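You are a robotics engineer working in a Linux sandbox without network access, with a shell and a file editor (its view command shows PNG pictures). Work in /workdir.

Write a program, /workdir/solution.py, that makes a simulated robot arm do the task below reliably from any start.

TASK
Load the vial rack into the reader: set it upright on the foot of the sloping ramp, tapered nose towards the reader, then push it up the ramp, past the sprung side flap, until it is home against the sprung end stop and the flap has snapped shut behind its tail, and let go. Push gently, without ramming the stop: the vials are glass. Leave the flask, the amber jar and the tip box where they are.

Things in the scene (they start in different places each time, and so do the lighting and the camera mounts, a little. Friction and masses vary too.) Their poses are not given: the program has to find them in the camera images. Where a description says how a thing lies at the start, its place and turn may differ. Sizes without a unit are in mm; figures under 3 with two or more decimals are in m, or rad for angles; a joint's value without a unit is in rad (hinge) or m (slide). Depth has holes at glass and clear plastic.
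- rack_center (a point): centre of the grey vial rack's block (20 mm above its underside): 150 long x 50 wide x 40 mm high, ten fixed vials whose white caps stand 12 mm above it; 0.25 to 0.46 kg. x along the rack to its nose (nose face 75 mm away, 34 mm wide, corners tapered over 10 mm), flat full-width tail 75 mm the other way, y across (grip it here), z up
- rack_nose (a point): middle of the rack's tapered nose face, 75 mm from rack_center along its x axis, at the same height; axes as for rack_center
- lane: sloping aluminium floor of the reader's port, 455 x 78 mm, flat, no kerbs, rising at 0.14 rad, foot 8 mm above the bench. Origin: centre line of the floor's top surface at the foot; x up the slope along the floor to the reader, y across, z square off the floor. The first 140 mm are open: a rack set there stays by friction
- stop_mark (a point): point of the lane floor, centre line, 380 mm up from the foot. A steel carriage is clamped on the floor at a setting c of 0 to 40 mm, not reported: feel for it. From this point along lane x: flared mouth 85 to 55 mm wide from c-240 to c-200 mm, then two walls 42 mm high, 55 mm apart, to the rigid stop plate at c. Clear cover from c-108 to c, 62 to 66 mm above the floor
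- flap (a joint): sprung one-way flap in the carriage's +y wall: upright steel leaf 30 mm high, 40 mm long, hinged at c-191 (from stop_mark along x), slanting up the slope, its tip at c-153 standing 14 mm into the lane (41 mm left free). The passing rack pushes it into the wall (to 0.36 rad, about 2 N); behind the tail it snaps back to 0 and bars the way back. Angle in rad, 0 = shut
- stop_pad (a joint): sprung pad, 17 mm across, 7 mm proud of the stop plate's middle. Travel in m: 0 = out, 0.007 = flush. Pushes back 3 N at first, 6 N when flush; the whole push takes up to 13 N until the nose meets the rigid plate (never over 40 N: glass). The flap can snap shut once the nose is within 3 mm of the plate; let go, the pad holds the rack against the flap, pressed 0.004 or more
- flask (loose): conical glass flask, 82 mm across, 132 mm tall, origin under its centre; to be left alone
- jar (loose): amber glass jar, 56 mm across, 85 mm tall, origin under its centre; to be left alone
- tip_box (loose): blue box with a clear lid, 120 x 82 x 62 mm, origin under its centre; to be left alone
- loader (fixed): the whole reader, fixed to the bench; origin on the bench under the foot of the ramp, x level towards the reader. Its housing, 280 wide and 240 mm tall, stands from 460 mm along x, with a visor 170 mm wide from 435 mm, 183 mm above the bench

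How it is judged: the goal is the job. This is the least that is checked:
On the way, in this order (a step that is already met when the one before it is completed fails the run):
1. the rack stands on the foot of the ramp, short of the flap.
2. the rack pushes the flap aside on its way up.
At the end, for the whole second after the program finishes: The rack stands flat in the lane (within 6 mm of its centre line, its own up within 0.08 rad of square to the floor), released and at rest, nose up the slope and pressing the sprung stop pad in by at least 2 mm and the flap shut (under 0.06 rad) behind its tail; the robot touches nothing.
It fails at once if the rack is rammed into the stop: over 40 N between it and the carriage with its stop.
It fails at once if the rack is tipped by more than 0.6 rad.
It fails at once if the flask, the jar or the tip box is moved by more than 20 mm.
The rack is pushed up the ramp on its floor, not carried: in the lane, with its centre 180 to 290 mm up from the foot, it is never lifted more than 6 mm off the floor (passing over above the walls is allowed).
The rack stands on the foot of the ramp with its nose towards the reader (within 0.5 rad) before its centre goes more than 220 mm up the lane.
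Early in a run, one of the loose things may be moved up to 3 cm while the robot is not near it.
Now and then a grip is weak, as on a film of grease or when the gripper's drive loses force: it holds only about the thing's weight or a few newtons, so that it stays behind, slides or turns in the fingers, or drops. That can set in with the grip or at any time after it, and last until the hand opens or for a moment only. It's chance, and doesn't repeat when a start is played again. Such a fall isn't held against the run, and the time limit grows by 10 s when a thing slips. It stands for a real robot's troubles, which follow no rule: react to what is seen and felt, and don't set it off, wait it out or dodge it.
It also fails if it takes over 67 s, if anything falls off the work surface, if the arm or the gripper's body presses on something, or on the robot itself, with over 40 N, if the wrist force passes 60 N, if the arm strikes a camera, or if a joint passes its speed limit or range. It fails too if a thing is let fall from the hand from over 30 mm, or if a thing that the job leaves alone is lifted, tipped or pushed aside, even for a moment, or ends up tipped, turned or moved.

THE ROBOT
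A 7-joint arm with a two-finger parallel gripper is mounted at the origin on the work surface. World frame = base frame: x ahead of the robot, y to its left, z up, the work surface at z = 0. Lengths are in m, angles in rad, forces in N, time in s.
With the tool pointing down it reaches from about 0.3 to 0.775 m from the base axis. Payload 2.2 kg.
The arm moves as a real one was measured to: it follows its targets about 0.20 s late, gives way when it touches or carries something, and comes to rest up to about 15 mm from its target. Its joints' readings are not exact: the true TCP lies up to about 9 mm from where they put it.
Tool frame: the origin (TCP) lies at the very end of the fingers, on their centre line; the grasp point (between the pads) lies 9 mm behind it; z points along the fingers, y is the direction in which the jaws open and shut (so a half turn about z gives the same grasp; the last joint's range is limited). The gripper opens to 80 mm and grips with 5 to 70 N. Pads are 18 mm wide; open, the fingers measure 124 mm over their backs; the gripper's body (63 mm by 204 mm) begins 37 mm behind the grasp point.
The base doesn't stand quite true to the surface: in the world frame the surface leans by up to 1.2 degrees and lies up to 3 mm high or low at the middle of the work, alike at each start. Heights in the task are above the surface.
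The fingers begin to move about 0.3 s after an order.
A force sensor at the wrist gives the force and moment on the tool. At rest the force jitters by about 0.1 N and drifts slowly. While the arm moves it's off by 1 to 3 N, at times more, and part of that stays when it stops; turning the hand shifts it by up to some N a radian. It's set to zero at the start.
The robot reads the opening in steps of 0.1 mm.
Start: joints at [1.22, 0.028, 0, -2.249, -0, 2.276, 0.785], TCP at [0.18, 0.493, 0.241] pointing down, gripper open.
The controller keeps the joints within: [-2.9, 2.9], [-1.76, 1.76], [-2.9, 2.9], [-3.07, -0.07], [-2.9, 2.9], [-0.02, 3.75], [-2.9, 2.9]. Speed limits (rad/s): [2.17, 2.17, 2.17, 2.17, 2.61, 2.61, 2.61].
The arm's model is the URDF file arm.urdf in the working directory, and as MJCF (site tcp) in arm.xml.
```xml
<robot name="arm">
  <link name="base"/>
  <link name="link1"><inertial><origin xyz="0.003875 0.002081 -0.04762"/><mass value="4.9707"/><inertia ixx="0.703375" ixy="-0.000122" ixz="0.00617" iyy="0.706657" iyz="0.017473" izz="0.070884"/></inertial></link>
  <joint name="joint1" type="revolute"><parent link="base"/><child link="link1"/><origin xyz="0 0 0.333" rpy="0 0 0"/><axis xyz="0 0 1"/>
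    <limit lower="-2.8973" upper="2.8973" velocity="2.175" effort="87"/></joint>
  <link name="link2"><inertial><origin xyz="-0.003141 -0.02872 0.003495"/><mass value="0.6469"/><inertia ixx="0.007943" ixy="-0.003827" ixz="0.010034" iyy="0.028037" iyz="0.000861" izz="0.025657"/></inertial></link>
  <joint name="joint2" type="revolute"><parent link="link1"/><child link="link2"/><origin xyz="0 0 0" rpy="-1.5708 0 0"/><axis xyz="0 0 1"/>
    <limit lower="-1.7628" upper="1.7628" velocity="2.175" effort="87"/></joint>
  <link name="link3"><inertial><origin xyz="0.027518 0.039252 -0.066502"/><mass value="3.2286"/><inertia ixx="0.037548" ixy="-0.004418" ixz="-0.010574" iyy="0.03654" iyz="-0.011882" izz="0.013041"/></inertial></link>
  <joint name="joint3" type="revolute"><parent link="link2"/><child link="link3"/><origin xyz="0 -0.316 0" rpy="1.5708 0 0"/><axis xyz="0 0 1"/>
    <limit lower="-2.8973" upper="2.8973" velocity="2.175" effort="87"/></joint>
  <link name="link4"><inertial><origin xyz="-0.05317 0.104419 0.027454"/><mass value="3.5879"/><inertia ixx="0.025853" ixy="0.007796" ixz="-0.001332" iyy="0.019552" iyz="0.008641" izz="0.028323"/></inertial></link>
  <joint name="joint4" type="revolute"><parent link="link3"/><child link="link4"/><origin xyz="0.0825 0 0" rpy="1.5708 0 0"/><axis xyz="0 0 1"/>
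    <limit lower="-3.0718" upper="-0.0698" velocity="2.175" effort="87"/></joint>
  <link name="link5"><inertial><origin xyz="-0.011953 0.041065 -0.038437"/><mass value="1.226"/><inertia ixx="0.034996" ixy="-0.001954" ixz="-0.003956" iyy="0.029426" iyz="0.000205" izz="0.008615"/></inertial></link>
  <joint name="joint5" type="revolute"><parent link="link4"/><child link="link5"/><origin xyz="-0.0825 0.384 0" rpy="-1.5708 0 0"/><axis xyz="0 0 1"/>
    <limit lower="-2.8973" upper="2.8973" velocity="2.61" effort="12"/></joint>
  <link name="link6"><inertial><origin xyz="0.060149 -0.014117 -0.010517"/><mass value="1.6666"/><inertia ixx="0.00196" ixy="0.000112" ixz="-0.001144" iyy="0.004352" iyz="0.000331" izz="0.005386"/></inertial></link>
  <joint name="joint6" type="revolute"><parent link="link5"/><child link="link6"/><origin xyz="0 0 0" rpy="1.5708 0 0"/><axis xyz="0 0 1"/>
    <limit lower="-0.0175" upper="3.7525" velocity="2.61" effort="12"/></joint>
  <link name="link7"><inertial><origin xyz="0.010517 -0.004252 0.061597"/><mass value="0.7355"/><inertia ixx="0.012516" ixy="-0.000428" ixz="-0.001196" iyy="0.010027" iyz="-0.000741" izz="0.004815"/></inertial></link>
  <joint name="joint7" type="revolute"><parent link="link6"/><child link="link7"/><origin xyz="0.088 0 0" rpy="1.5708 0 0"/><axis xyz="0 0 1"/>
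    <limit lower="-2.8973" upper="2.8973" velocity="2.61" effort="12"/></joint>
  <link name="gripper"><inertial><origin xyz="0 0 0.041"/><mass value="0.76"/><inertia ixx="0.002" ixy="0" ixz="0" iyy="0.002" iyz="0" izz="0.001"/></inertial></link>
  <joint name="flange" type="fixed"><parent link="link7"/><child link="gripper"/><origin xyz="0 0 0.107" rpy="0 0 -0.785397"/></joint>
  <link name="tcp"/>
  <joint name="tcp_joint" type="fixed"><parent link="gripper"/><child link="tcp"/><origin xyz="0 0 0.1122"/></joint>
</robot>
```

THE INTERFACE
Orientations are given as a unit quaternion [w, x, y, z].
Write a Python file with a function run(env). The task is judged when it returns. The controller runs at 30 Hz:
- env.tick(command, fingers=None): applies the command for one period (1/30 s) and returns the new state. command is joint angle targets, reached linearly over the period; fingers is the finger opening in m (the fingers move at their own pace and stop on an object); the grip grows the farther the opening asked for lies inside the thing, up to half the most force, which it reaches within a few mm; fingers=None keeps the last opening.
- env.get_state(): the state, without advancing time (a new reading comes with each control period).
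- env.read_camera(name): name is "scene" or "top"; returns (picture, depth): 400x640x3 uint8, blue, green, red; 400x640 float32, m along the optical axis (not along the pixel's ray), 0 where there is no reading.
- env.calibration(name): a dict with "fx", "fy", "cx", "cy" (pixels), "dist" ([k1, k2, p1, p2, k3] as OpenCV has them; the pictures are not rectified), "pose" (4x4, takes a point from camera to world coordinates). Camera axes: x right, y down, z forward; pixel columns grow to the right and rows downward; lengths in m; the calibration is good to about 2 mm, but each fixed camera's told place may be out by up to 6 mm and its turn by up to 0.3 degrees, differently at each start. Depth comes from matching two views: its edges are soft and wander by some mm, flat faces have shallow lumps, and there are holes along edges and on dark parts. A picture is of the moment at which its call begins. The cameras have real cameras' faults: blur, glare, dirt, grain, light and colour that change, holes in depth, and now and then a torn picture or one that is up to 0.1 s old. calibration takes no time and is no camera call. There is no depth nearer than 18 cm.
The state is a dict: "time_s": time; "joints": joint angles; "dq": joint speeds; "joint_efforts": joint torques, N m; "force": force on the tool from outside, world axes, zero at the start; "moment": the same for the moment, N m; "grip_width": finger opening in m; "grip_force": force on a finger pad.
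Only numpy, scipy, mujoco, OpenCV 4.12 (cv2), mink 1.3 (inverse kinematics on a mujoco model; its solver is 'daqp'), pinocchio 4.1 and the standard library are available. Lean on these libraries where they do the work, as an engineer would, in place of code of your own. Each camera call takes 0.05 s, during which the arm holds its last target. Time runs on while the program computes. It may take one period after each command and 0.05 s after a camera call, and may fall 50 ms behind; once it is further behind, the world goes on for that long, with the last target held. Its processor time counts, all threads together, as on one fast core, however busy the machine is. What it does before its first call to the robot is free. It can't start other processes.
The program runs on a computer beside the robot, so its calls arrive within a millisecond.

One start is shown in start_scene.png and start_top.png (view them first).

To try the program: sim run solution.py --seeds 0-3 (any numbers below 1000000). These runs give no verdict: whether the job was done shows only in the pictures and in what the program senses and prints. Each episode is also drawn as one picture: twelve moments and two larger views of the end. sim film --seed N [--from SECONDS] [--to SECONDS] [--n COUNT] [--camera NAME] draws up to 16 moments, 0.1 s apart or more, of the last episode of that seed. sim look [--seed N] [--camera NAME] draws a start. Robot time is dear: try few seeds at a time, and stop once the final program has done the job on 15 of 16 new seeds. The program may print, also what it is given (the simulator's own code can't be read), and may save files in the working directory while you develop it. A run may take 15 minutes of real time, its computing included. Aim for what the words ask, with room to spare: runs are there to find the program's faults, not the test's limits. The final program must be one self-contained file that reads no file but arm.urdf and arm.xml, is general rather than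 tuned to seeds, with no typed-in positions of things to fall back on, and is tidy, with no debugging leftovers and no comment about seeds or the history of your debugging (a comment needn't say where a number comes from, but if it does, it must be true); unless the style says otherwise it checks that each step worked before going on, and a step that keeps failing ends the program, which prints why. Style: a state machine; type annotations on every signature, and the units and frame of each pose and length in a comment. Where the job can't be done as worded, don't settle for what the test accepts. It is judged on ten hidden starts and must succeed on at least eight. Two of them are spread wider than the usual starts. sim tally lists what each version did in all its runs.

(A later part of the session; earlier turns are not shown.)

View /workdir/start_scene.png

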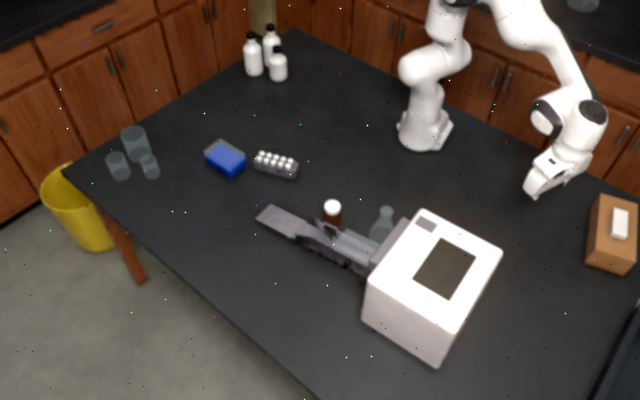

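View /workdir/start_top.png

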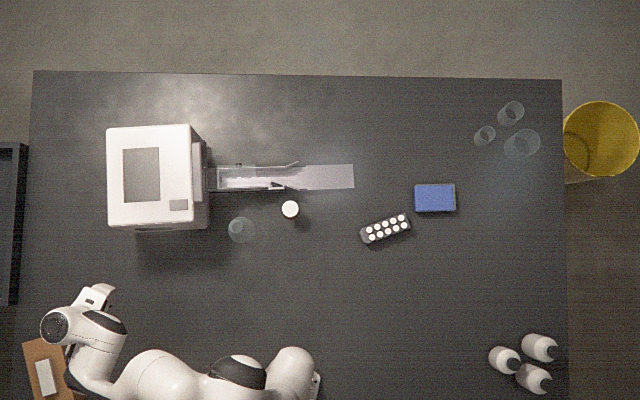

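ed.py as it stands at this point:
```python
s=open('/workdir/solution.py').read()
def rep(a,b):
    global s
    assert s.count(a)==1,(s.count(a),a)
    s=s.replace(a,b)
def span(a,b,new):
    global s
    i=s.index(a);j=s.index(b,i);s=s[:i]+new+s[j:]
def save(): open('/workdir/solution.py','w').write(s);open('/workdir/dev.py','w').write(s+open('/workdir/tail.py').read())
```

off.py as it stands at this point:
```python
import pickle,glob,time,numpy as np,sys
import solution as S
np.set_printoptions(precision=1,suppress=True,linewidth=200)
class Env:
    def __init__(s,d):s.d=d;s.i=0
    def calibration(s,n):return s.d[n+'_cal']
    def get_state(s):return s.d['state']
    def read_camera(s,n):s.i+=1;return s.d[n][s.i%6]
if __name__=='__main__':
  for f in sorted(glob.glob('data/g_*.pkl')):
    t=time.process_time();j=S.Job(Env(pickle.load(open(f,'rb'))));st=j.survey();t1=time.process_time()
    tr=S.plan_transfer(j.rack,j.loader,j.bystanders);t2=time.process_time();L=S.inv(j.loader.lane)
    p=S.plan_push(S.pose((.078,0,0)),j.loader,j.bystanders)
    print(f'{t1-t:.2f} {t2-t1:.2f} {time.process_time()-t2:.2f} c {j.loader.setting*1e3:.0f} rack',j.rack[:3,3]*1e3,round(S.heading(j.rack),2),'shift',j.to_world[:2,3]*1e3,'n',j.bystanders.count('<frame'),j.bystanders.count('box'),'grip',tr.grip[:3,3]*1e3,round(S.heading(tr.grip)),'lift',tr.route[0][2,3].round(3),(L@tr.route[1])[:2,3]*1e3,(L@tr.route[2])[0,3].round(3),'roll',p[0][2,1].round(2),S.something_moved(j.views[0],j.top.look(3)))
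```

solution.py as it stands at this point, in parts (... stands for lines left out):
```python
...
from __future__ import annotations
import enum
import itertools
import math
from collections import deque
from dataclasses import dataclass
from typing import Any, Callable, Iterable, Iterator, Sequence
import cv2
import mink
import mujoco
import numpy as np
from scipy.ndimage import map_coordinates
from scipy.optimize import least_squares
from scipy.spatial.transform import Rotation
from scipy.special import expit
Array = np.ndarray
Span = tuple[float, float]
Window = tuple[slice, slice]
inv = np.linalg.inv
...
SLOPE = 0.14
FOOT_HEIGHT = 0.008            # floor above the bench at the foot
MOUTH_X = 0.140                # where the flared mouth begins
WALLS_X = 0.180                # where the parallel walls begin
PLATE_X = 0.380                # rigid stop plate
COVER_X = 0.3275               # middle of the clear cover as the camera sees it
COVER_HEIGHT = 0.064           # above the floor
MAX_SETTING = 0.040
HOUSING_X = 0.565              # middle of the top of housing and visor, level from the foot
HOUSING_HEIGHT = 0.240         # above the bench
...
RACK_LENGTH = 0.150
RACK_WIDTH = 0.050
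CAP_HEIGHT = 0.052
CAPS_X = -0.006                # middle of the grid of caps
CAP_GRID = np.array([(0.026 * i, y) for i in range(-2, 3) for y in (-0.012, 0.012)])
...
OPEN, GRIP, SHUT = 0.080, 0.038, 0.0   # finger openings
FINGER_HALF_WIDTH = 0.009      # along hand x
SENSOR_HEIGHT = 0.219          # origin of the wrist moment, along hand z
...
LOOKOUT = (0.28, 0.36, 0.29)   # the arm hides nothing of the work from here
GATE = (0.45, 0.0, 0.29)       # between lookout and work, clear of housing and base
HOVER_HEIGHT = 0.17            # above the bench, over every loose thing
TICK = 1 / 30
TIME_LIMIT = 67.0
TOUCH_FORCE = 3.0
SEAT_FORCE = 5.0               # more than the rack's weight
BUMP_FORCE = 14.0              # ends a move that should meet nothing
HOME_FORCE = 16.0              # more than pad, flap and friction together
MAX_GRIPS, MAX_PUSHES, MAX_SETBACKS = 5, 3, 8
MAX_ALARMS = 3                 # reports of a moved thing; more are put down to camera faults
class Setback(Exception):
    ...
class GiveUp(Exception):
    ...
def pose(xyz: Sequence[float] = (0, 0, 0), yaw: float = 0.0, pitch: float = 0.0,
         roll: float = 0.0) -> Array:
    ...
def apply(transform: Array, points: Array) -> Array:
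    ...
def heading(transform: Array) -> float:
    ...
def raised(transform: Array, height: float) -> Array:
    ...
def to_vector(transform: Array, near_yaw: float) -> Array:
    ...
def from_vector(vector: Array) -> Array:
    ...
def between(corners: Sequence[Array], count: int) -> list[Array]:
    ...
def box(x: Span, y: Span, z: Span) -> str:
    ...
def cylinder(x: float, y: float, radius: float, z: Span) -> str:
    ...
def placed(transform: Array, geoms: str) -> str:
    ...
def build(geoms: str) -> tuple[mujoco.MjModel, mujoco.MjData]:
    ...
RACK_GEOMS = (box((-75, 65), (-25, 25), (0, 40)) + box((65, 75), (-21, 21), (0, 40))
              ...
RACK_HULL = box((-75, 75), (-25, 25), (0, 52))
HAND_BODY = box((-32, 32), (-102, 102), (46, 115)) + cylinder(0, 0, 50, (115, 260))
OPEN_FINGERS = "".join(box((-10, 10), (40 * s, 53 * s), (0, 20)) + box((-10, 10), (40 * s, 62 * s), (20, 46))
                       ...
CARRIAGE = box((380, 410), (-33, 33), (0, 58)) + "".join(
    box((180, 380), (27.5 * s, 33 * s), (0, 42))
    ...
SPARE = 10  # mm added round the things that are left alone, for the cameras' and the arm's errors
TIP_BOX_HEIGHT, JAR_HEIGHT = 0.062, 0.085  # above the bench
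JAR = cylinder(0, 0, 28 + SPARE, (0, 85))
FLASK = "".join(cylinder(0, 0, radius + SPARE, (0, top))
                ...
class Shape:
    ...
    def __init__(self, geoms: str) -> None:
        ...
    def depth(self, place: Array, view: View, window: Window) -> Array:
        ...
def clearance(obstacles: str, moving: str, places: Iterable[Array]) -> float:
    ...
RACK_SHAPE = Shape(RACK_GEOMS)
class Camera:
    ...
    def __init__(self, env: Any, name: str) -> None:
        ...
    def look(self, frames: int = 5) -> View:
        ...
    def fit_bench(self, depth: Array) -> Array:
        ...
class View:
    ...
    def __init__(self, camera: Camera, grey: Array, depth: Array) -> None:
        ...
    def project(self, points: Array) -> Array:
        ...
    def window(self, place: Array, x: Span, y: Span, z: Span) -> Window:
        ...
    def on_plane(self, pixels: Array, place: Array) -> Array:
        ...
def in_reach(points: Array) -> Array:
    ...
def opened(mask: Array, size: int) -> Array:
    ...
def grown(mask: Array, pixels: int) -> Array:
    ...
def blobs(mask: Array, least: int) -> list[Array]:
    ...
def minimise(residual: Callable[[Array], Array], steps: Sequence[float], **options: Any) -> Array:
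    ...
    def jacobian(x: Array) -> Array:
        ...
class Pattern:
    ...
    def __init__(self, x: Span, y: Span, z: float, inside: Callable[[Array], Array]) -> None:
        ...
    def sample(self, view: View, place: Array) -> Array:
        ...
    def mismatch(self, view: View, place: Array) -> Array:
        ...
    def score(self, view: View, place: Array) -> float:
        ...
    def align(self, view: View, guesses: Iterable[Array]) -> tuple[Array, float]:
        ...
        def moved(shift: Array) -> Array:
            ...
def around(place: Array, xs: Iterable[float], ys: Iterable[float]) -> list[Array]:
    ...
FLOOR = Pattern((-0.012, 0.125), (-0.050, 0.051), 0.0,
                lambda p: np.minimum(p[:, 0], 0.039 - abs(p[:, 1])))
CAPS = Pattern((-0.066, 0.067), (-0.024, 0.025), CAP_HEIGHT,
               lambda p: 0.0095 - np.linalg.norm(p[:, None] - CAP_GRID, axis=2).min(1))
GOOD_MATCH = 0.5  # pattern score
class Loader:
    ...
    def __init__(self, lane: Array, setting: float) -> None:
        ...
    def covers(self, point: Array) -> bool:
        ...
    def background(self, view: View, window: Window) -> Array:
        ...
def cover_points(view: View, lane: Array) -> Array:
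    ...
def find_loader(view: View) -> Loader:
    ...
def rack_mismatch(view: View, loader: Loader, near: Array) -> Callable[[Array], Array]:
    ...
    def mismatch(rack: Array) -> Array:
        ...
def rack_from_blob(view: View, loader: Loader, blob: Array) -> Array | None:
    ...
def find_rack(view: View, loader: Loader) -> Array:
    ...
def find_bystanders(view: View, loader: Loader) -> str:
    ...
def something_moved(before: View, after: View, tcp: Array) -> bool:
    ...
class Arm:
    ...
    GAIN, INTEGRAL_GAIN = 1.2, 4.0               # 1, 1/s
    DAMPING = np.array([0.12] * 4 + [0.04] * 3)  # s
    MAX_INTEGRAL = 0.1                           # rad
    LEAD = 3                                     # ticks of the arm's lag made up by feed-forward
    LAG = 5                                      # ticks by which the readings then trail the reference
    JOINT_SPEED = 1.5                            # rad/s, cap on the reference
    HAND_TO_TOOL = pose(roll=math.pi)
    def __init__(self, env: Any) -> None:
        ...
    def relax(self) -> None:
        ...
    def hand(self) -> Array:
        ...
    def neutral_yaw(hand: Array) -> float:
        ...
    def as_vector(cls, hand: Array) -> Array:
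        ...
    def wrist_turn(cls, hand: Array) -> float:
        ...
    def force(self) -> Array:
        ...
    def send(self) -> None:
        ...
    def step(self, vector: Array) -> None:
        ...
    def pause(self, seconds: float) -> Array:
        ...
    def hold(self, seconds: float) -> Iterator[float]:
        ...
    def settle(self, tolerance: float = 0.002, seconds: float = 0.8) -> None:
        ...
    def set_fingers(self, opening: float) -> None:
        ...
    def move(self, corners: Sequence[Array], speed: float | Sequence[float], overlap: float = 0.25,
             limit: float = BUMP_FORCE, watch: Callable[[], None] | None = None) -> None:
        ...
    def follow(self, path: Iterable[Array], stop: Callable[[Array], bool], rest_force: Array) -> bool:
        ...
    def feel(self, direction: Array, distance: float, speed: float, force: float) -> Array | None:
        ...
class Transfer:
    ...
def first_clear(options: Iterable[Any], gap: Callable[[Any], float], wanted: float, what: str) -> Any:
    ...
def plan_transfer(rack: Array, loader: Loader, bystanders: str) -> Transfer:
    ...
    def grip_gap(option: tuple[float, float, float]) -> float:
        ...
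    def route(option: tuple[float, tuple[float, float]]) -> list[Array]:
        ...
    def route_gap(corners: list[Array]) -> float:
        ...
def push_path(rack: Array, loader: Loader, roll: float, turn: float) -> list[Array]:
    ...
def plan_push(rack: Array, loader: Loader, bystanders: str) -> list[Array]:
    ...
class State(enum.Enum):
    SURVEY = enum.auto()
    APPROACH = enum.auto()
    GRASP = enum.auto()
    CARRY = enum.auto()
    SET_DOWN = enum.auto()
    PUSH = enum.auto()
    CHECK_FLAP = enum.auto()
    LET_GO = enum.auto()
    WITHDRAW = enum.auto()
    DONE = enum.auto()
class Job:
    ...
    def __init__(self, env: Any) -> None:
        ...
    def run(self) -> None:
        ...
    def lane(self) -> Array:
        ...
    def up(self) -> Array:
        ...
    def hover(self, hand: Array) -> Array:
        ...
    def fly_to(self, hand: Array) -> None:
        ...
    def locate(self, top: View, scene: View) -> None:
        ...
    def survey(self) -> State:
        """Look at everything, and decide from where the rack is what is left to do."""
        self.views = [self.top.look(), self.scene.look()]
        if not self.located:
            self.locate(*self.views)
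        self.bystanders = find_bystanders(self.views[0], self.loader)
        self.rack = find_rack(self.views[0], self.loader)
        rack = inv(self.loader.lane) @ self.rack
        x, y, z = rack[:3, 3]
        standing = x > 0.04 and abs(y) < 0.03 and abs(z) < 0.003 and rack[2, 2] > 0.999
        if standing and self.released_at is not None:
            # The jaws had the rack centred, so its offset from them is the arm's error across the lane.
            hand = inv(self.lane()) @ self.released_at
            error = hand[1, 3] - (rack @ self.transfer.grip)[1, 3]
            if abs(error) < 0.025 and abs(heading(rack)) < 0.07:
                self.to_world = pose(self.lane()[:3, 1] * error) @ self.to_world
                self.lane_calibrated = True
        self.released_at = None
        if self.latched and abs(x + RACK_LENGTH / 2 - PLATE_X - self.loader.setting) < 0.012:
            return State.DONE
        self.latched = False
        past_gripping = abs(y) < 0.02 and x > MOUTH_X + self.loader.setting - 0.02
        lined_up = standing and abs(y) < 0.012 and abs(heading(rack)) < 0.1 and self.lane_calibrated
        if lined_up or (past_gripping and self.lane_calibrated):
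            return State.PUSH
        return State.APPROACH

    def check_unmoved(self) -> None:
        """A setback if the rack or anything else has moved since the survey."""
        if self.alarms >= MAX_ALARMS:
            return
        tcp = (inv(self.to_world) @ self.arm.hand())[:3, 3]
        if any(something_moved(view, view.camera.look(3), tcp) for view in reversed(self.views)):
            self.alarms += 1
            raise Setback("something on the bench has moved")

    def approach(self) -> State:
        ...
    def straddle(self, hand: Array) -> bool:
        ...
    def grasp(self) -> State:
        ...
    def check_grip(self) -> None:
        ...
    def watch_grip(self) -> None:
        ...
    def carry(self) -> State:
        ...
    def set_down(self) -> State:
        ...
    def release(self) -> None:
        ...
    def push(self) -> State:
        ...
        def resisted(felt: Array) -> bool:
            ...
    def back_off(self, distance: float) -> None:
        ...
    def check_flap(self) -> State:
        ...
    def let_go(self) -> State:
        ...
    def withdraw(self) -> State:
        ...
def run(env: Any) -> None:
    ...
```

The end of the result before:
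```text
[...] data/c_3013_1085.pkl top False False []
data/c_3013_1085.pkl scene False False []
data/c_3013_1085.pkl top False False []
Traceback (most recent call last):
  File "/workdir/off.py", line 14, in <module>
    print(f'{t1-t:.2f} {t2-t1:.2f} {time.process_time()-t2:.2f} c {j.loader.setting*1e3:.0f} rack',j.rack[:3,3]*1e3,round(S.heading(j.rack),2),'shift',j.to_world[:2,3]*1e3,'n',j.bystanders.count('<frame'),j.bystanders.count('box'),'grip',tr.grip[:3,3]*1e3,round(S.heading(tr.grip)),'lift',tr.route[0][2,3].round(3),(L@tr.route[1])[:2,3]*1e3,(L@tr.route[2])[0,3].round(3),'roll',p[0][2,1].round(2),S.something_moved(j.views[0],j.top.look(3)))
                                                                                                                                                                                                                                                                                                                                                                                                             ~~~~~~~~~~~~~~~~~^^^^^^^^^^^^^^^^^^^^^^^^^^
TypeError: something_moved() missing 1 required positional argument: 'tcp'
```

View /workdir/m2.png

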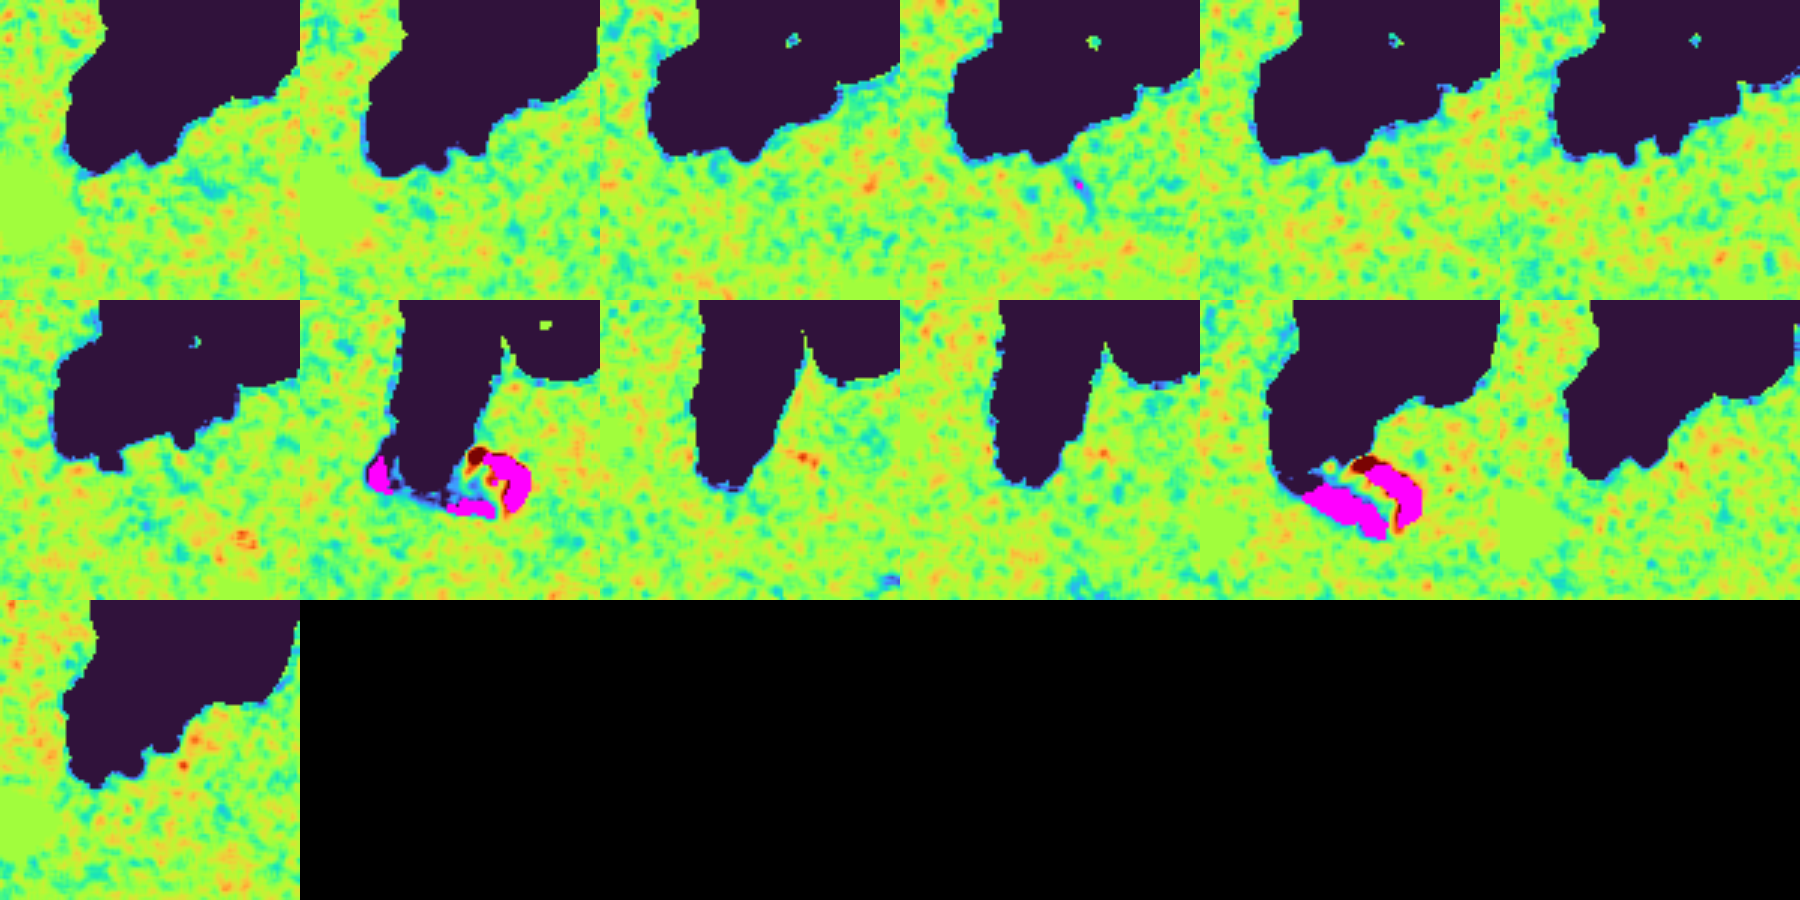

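```bash
cd /workdir; sed -i 's/,S.something_moved(j.views\[0\],j.top.look(3))//' off.py; python - <<'E'
from ed import rep,span,save
rep('''        self.views = [self.top.look(), self.scene.look()]
        if not self.located:
            self.locate(*self.views)
        self.bystanders = find_bystanders(self.views[0], self.loader)
        self.rack = find_rack(self.views[0], self.loader)
''','''        # The scene camera looks first, so that check_unmoved sees any move after the top camera's look.
        scene, top = self.views = [self.scene.look(), self.top.look()]
        if not self.located:
            self.locate(top, scene)
        self.bystanders = find_bystanders(top, self.loader)
        self.rack = find_rack(top, self.loader)
''')
rep("in reversed(self.views))","in self.views)")
rep("10), 25))","10), 30))")
save()
E
OMP_NUM_THREADS=1 python off.py | sed 's/c .*grip/grip/'; sim run dev.py --seeds 3,5,6,7,8,9
```

```text
0.36 0.01 0.01 grip [-3.  0. 19.] 0 lift 0.03 [ 8.8 -0. ] 0.078 roll 0.0
0.30 0.04 0.01 grip [-3.  0. 24.] 0 lift 0.03 [  8.7 140. ] 0.009 roll 0.0
0.32 0.01 0.01 grip [-3.  0. 19.] 0 lift 0.03 [ 8.7 -0. ] 0.078 roll 0.0
0.30 0.01 0.01 grip [-3.  0. 19.] 0 lift 0.03 [ 8.7 -0. ] 0.078 roll 0.0
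0.30 0.03 0.01 grip [-3.  0. 24.] 0 lift 0.03 [43. 70.] 0.043 roll 0.0
0.29 0.01 0.01 grip [-3.  0. 19.] 0 lift 0.03 [8.8 0. ] 0.078 roll 0.0
0.30 0.01 0.01 grip [-3.  0. 19.] 0 lift 0.03 [8.7 0. ] 0.078 roll 0.0
0.29 0.01 0.01 grip [-3.  0. 19.] 0 lift 0.03 [43.  0.] 0.078 roll 0.0
0.31 0.01 0.01 grip [-3.  0. 19.] 0 lift 0.03 [ 8.7 -0. ] 0.078 roll 0.0
0.31 0.21 0.02 grip [-20.   0.  28.] 0 lift 0.085 [16.4 -0. ] 0.078 roll 0.1
0.30 0.16 0.01 grip [-3.  0. 19.] 0 lift 0.085 [50.7 -0.1] 0.078 roll 0.0
0.30 0.03 0.01 grip [-3.  0. 24.] 3 lift 0.03 [43. 70.] 0.043 roll 0.0
0.31 0.01 0.02 grip [-3.  0. 19.] 0 lift 0.03 [ 8.8 -0. ] 0.078 roll 0.1
0.32 0.09 0.05 grip [30.  0. 28.] 0 lift 0.03 [ 8.7 -0. ] 0.078 roll 0.2
0.31 0.01 0.01 grip [-3.  0. 19.] 0 lift 0.03 [ 8.7 -0. ] 0.078 roll 0.0
0.30 0.01 0.01 grip [-3.  0. 19.] 0 lift 0.03 [ 8.7 -0. ] 0.078 roll 0.0
seed 3: ran (44.73 s, 0.42 s of it while the program computed)
  peaks (forces smoothed over 0.04 s; joint_speed as a share of its limit): {'wrist_N': 19.96, 'joint_speed': 0.59}
  printed:
    0.0 survey rack [-199.1  207.2   20.8] yaw -0.006 up 0.990 c 3.4 nose-plate -507.4 foot [ 0.631 -0.106] corr [ 1.4 -2.9 -1.5]
    0.7 approach grip [-3.  0. 19.] lift 0.030 legs 3
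    4.1 s, APPROACH: something on the bench has moved
    7.2 survey rack [-207.8  186.5   22. ] yaw -0.008 up 0.990 c 3.4 nose-plate -516.2 foot [ 0.631 -0.106]
    7.7 approach grip [-3.  0. 19.] lift 0.030 legs 3 corr [-0.6 -0.  -4.1]
    20.7 set_down  corr [0.2 0.  1.7]
    25.5 survey rack [78.8  1.9  0. ] yaw -0.013 up 1.000 c 3.4 nose-plate -229.5 foot [ 0.631 -0.106] corr [ 0.  -0.7  0. ]
    26.0 push tcp [-1.2 -3.4 22.1] roll -0.00
       recoil 4.4
    42.8 survey rack [305.5  -3.9  -0. ] yaw 0.001 up 1.000 c 3.4 nose-plate -2.8 foot [ 0.631 -0.106]
    The rack is home with the flap shut behind it.
    /workdir/data/r_3013_1085.pkl
seed 5: ran (60.26 s, 0.36 s of it while the program computed)
  peaks (forces smoothed over 0.04 s; joint_speed as a share of its limit): {'wrist_N': 17.99, 'joint_speed': 0.59}
  printed:
    0.0 survey rack [ 25.7 202.6 -11.2] yaw -0.392 up 0.990 c 2.2 nose-plate -281.5 foot [ 0.622 -0.235] corr [-3.7 -1.9 -5. ]
    0.7 approach grip [-3.  0. 19.] lift 0.030 legs 3 corr [0.1 0.  0.6]
    9.7 s, CARRY: the grip is losing force
    14.9 survey rack [ 25.7 203.2 -11.2] yaw -0.413 up 0.990 c 2.2 nose-plate -281.5 foot [ 0.622 -0.235]
    15.4 approach grip [-3.  0. 19.] lift 0.030 legs 3
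    21.3 s, CARRY: the grip is losing force
    26.1 survey rack [ 24.4 200.3 -11. ] yaw -0.431 up 0.990 c 2.2 nose-plate -282.8 foot [ 0.622 -0.235]
    26.6 approach grip [-3.  0. 19.] lift 0.030 legs 3
    36.2 set_down  corr [0.2 0.  1.6]
    41.4 survey rack [79.7  0.3 -0. ] yaw -0.003 up 1.000 c 2.2 nose-plate -227.5 foot [ 0.622 -0.235] corr [-0.  1. -0.]
    41.9 push tcp [-3.5 -3.6 21.7] roll -0.00
       recoil 4.0
    58.4 survey rack [304.9  -3.1   0. ] yaw -0.005 up 1.000 c 2.2 nose-plate -2.3 foot [ 0.622 -0.235]
    The rack is home with the flap shut behind it.
    /workdir/data/r_2785_973.pkl
seed 6: ran (38.32 s, 0.35 s of it while the program computed)
  peaks (forces smoothed over 0.04 s; joint_speed as a share of its limit): {'wrist_N': 19.79, 'joint_speed': 0.6}
  printed:
    0.1 survey rack [-13.1 188.2  -6.4] yaw 0.074 up 0.990 c 39.0 nose-plate -357.1 foot [ 0.643 -0.241] corr [-1.1 -2.9 -3.8]
    0.8 approach grip [-3.  0. 19.] lift 0.030 legs 3 corr [-0.3 -0.  -1.9]
    13.2 set_down  corr [0.2 0.  1.3]
    18.4 survey rack [80.9 -1.4  0. ] yaw -0.013 up 1.000 c 39.0 nose-plate -263.1 foot [ 0.643 -0.241] corr [-0.   2.5 -0. ]
    18.9 push tcp [-3.9 -3.7 21.7] roll -0.00
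       recoil 4.2
    36.4 survey rack [341.3  -3.3   0. ] yaw -0.002 up 1.000 c 39.0 nose-plate -2.7 foot [ 0.643 -0.241]
    The rack is home with the flap shut behind it.
    /workdir/data/r_2706_922.pkl
seed 7: ran (47.46 s, 0.74 s of it while the program computed)
  peaks (forces smoothed over 0.04 s; joint_speed as a share of its limit): {'wrist_N': 19.62, 'joint_speed': 0.63}
  printed:
    0.1 survey rack [-329.9  132.2   38.4] yaw 0.407 up 0.990 c 12.0 nose-plate -646.9 foot [ 0.588 -0.105] corr [ 1.5  5.2 -5.3]
    0.7 approach grip [-20.   0.  24.] lift 0.085 legs 3
    4.6 s, APPROACH: something on the bench has moved
    7.9 survey rack [-338.2  145.5   39.6] yaw 0.406 up 0.990 c 12.0 nose-plate -655.3 foot [ 0.588 -0.105]
    8.4 approach grip [-3.  0. 28.] lift 0.085 legs 3 corr [0.1 0.  0.7]
    23.7 set_down  corr [0.2 0.  1.5]
    28.5 survey rack [79.3  6.9  0. ] yaw -0.016 up 1.000 c 12.0 nose-plate -237.7 foot [ 0.588 -0.105] corr [ 0.  -6.2  0.1]
    29.1 push tcp [-7.4 -0.8 22.2] roll 0.20
       recoil 4.4
    45.6 survey rack [314.4  -3.6   0. ] yaw -0.006 up 1.000 c 12.0 nose-plate -2.7 foot [ 0.588 -0.105]
    The rack is home with the flap shut behind it.
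    /workdir/data/r_2597_970.pkl
seed 8: ran (45.93 s, 0.25 s of it while the program computed)
  peaks (forces smoothed over 0.04 s; joint_speed as a share of its limit): {'wrist_N': 18.9, 'joint_speed': 0.59}
  printed:
    0.1 survey rack [-198.8  271.5   19.7] yaw -0.956 up 0.990 c 35.8 nose-plate -539.6 foot [ 0.581 -0.181] corr [-1.6 -5.5 -5.2]
    0.7 approach grip [-3.  0. 19.] lift 0.030 legs 3
    4.3 s, APPROACH: something on the bench has moved
    7.6 survey rack [-197.2  256.    19.5] yaw -0.954 up 0.990 c 35.8 nose-plate -538.0 foot [ 0.581 -0.181]
    8.1 approach grip [-3.  0. 19.] lift 0.030 legs 3 corr [-0.1 -0.  -0.9]
    21.3 set_down  corr [0.1 0.  1. ]
    26.3 survey rack [75.1 -1.7 -0. ] yaw -0.019 up 1.000 c 35.8 nose-plate -265.7 foot [ 0.581 -0.181] corr [-0.  3. -0.]
    26.8 push tcp [-2.2 -3.7 21.5] roll -0.00
       recoil 4.0
    44.1 survey rack [336.6  -2.1   0. ] yaw -0.008 up 1.000 c 35.8 nose-plate -4.2 foot [ 0.581 -0.181]
    The rack is home with the flap shut behind it.
    /workdir/data/r_2746_829.pkl
seed 9: ran (54.08 s, 0.19 s of it while the program computed)
  peaks (forces smoothed over 0.04 s; joint_speed as a share of its limit): {'wrist_N': 18.83, 'joint_speed': 0.6}
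  printed:
    0.0 survey rack [-23.2 161.3  -4.5] yaw -0.231 up 0.990 c 28.5 nose-plate -356.7 foot [ 0.66  -0.095] corr [ 0.2  3.4 -5. ]
    0.6 approach grip [-3.  0. 19.] lift 0.030 legs 3
    3.7 s, APPROACH: something on the bench has moved
    6.5 survey rack [-17.1 142.3  -5.4] yaw -0.223 up 0.990 c 28.5 nose-plate -350.6 foot [ 0.66  -0.095]
    7.0 approach grip [-3.  0. 19.] lift 0.030 legs 3 corr [0.  0.  0.2]
    15.2 s, CARRY: the grip is losing force
    20.1 survey rack [-17.3 141.7  -5.4] yaw -0.246 up 0.990 c 28.5 nose-plate -350.8 foot [ 0.66  -0.095]
    20.6 approach grip [-3.  0. 19.] lift 0.030 legs 3
    29.9 set_down  corr [0.3 0.  2.1]
    34.9 survey rack [79.6  1.2  0. ] yaw 0.004 up 1.000 c 28.5 nose-plate -253.9 foot [ 0.66  -0.095] corr [-0.   0.3 -0. ]
    35.4 push tcp [-9.8 -3.2 22. ] roll -0.00
       recoil 4.0
    52.2 survey rack [331.1  -2.4   0. ] yaw -0.009 up 1.000 c 28.5 nose-plate -2.4 foot [ 0.66  -0.095]
    The rack is home with the flap shut behind it.
    /workdir/data/r_2895_1020.pkl
seed 3 drawn, picture: /workdir/pics/film_37_3.png
seed 5 drawn, picture: /workdir/pics/film_37_5.png
seed 6 drawn, picture: /workdir/pics/film_37_6.png
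seed 7 drawn, picture: /workdir/pics/film_37_7.png
seed 8 drawn, picture: /workdir/pics/film_37_8.png
seed 9 drawn, picture: /workdir/pics/film_37_9.png
6 run
```

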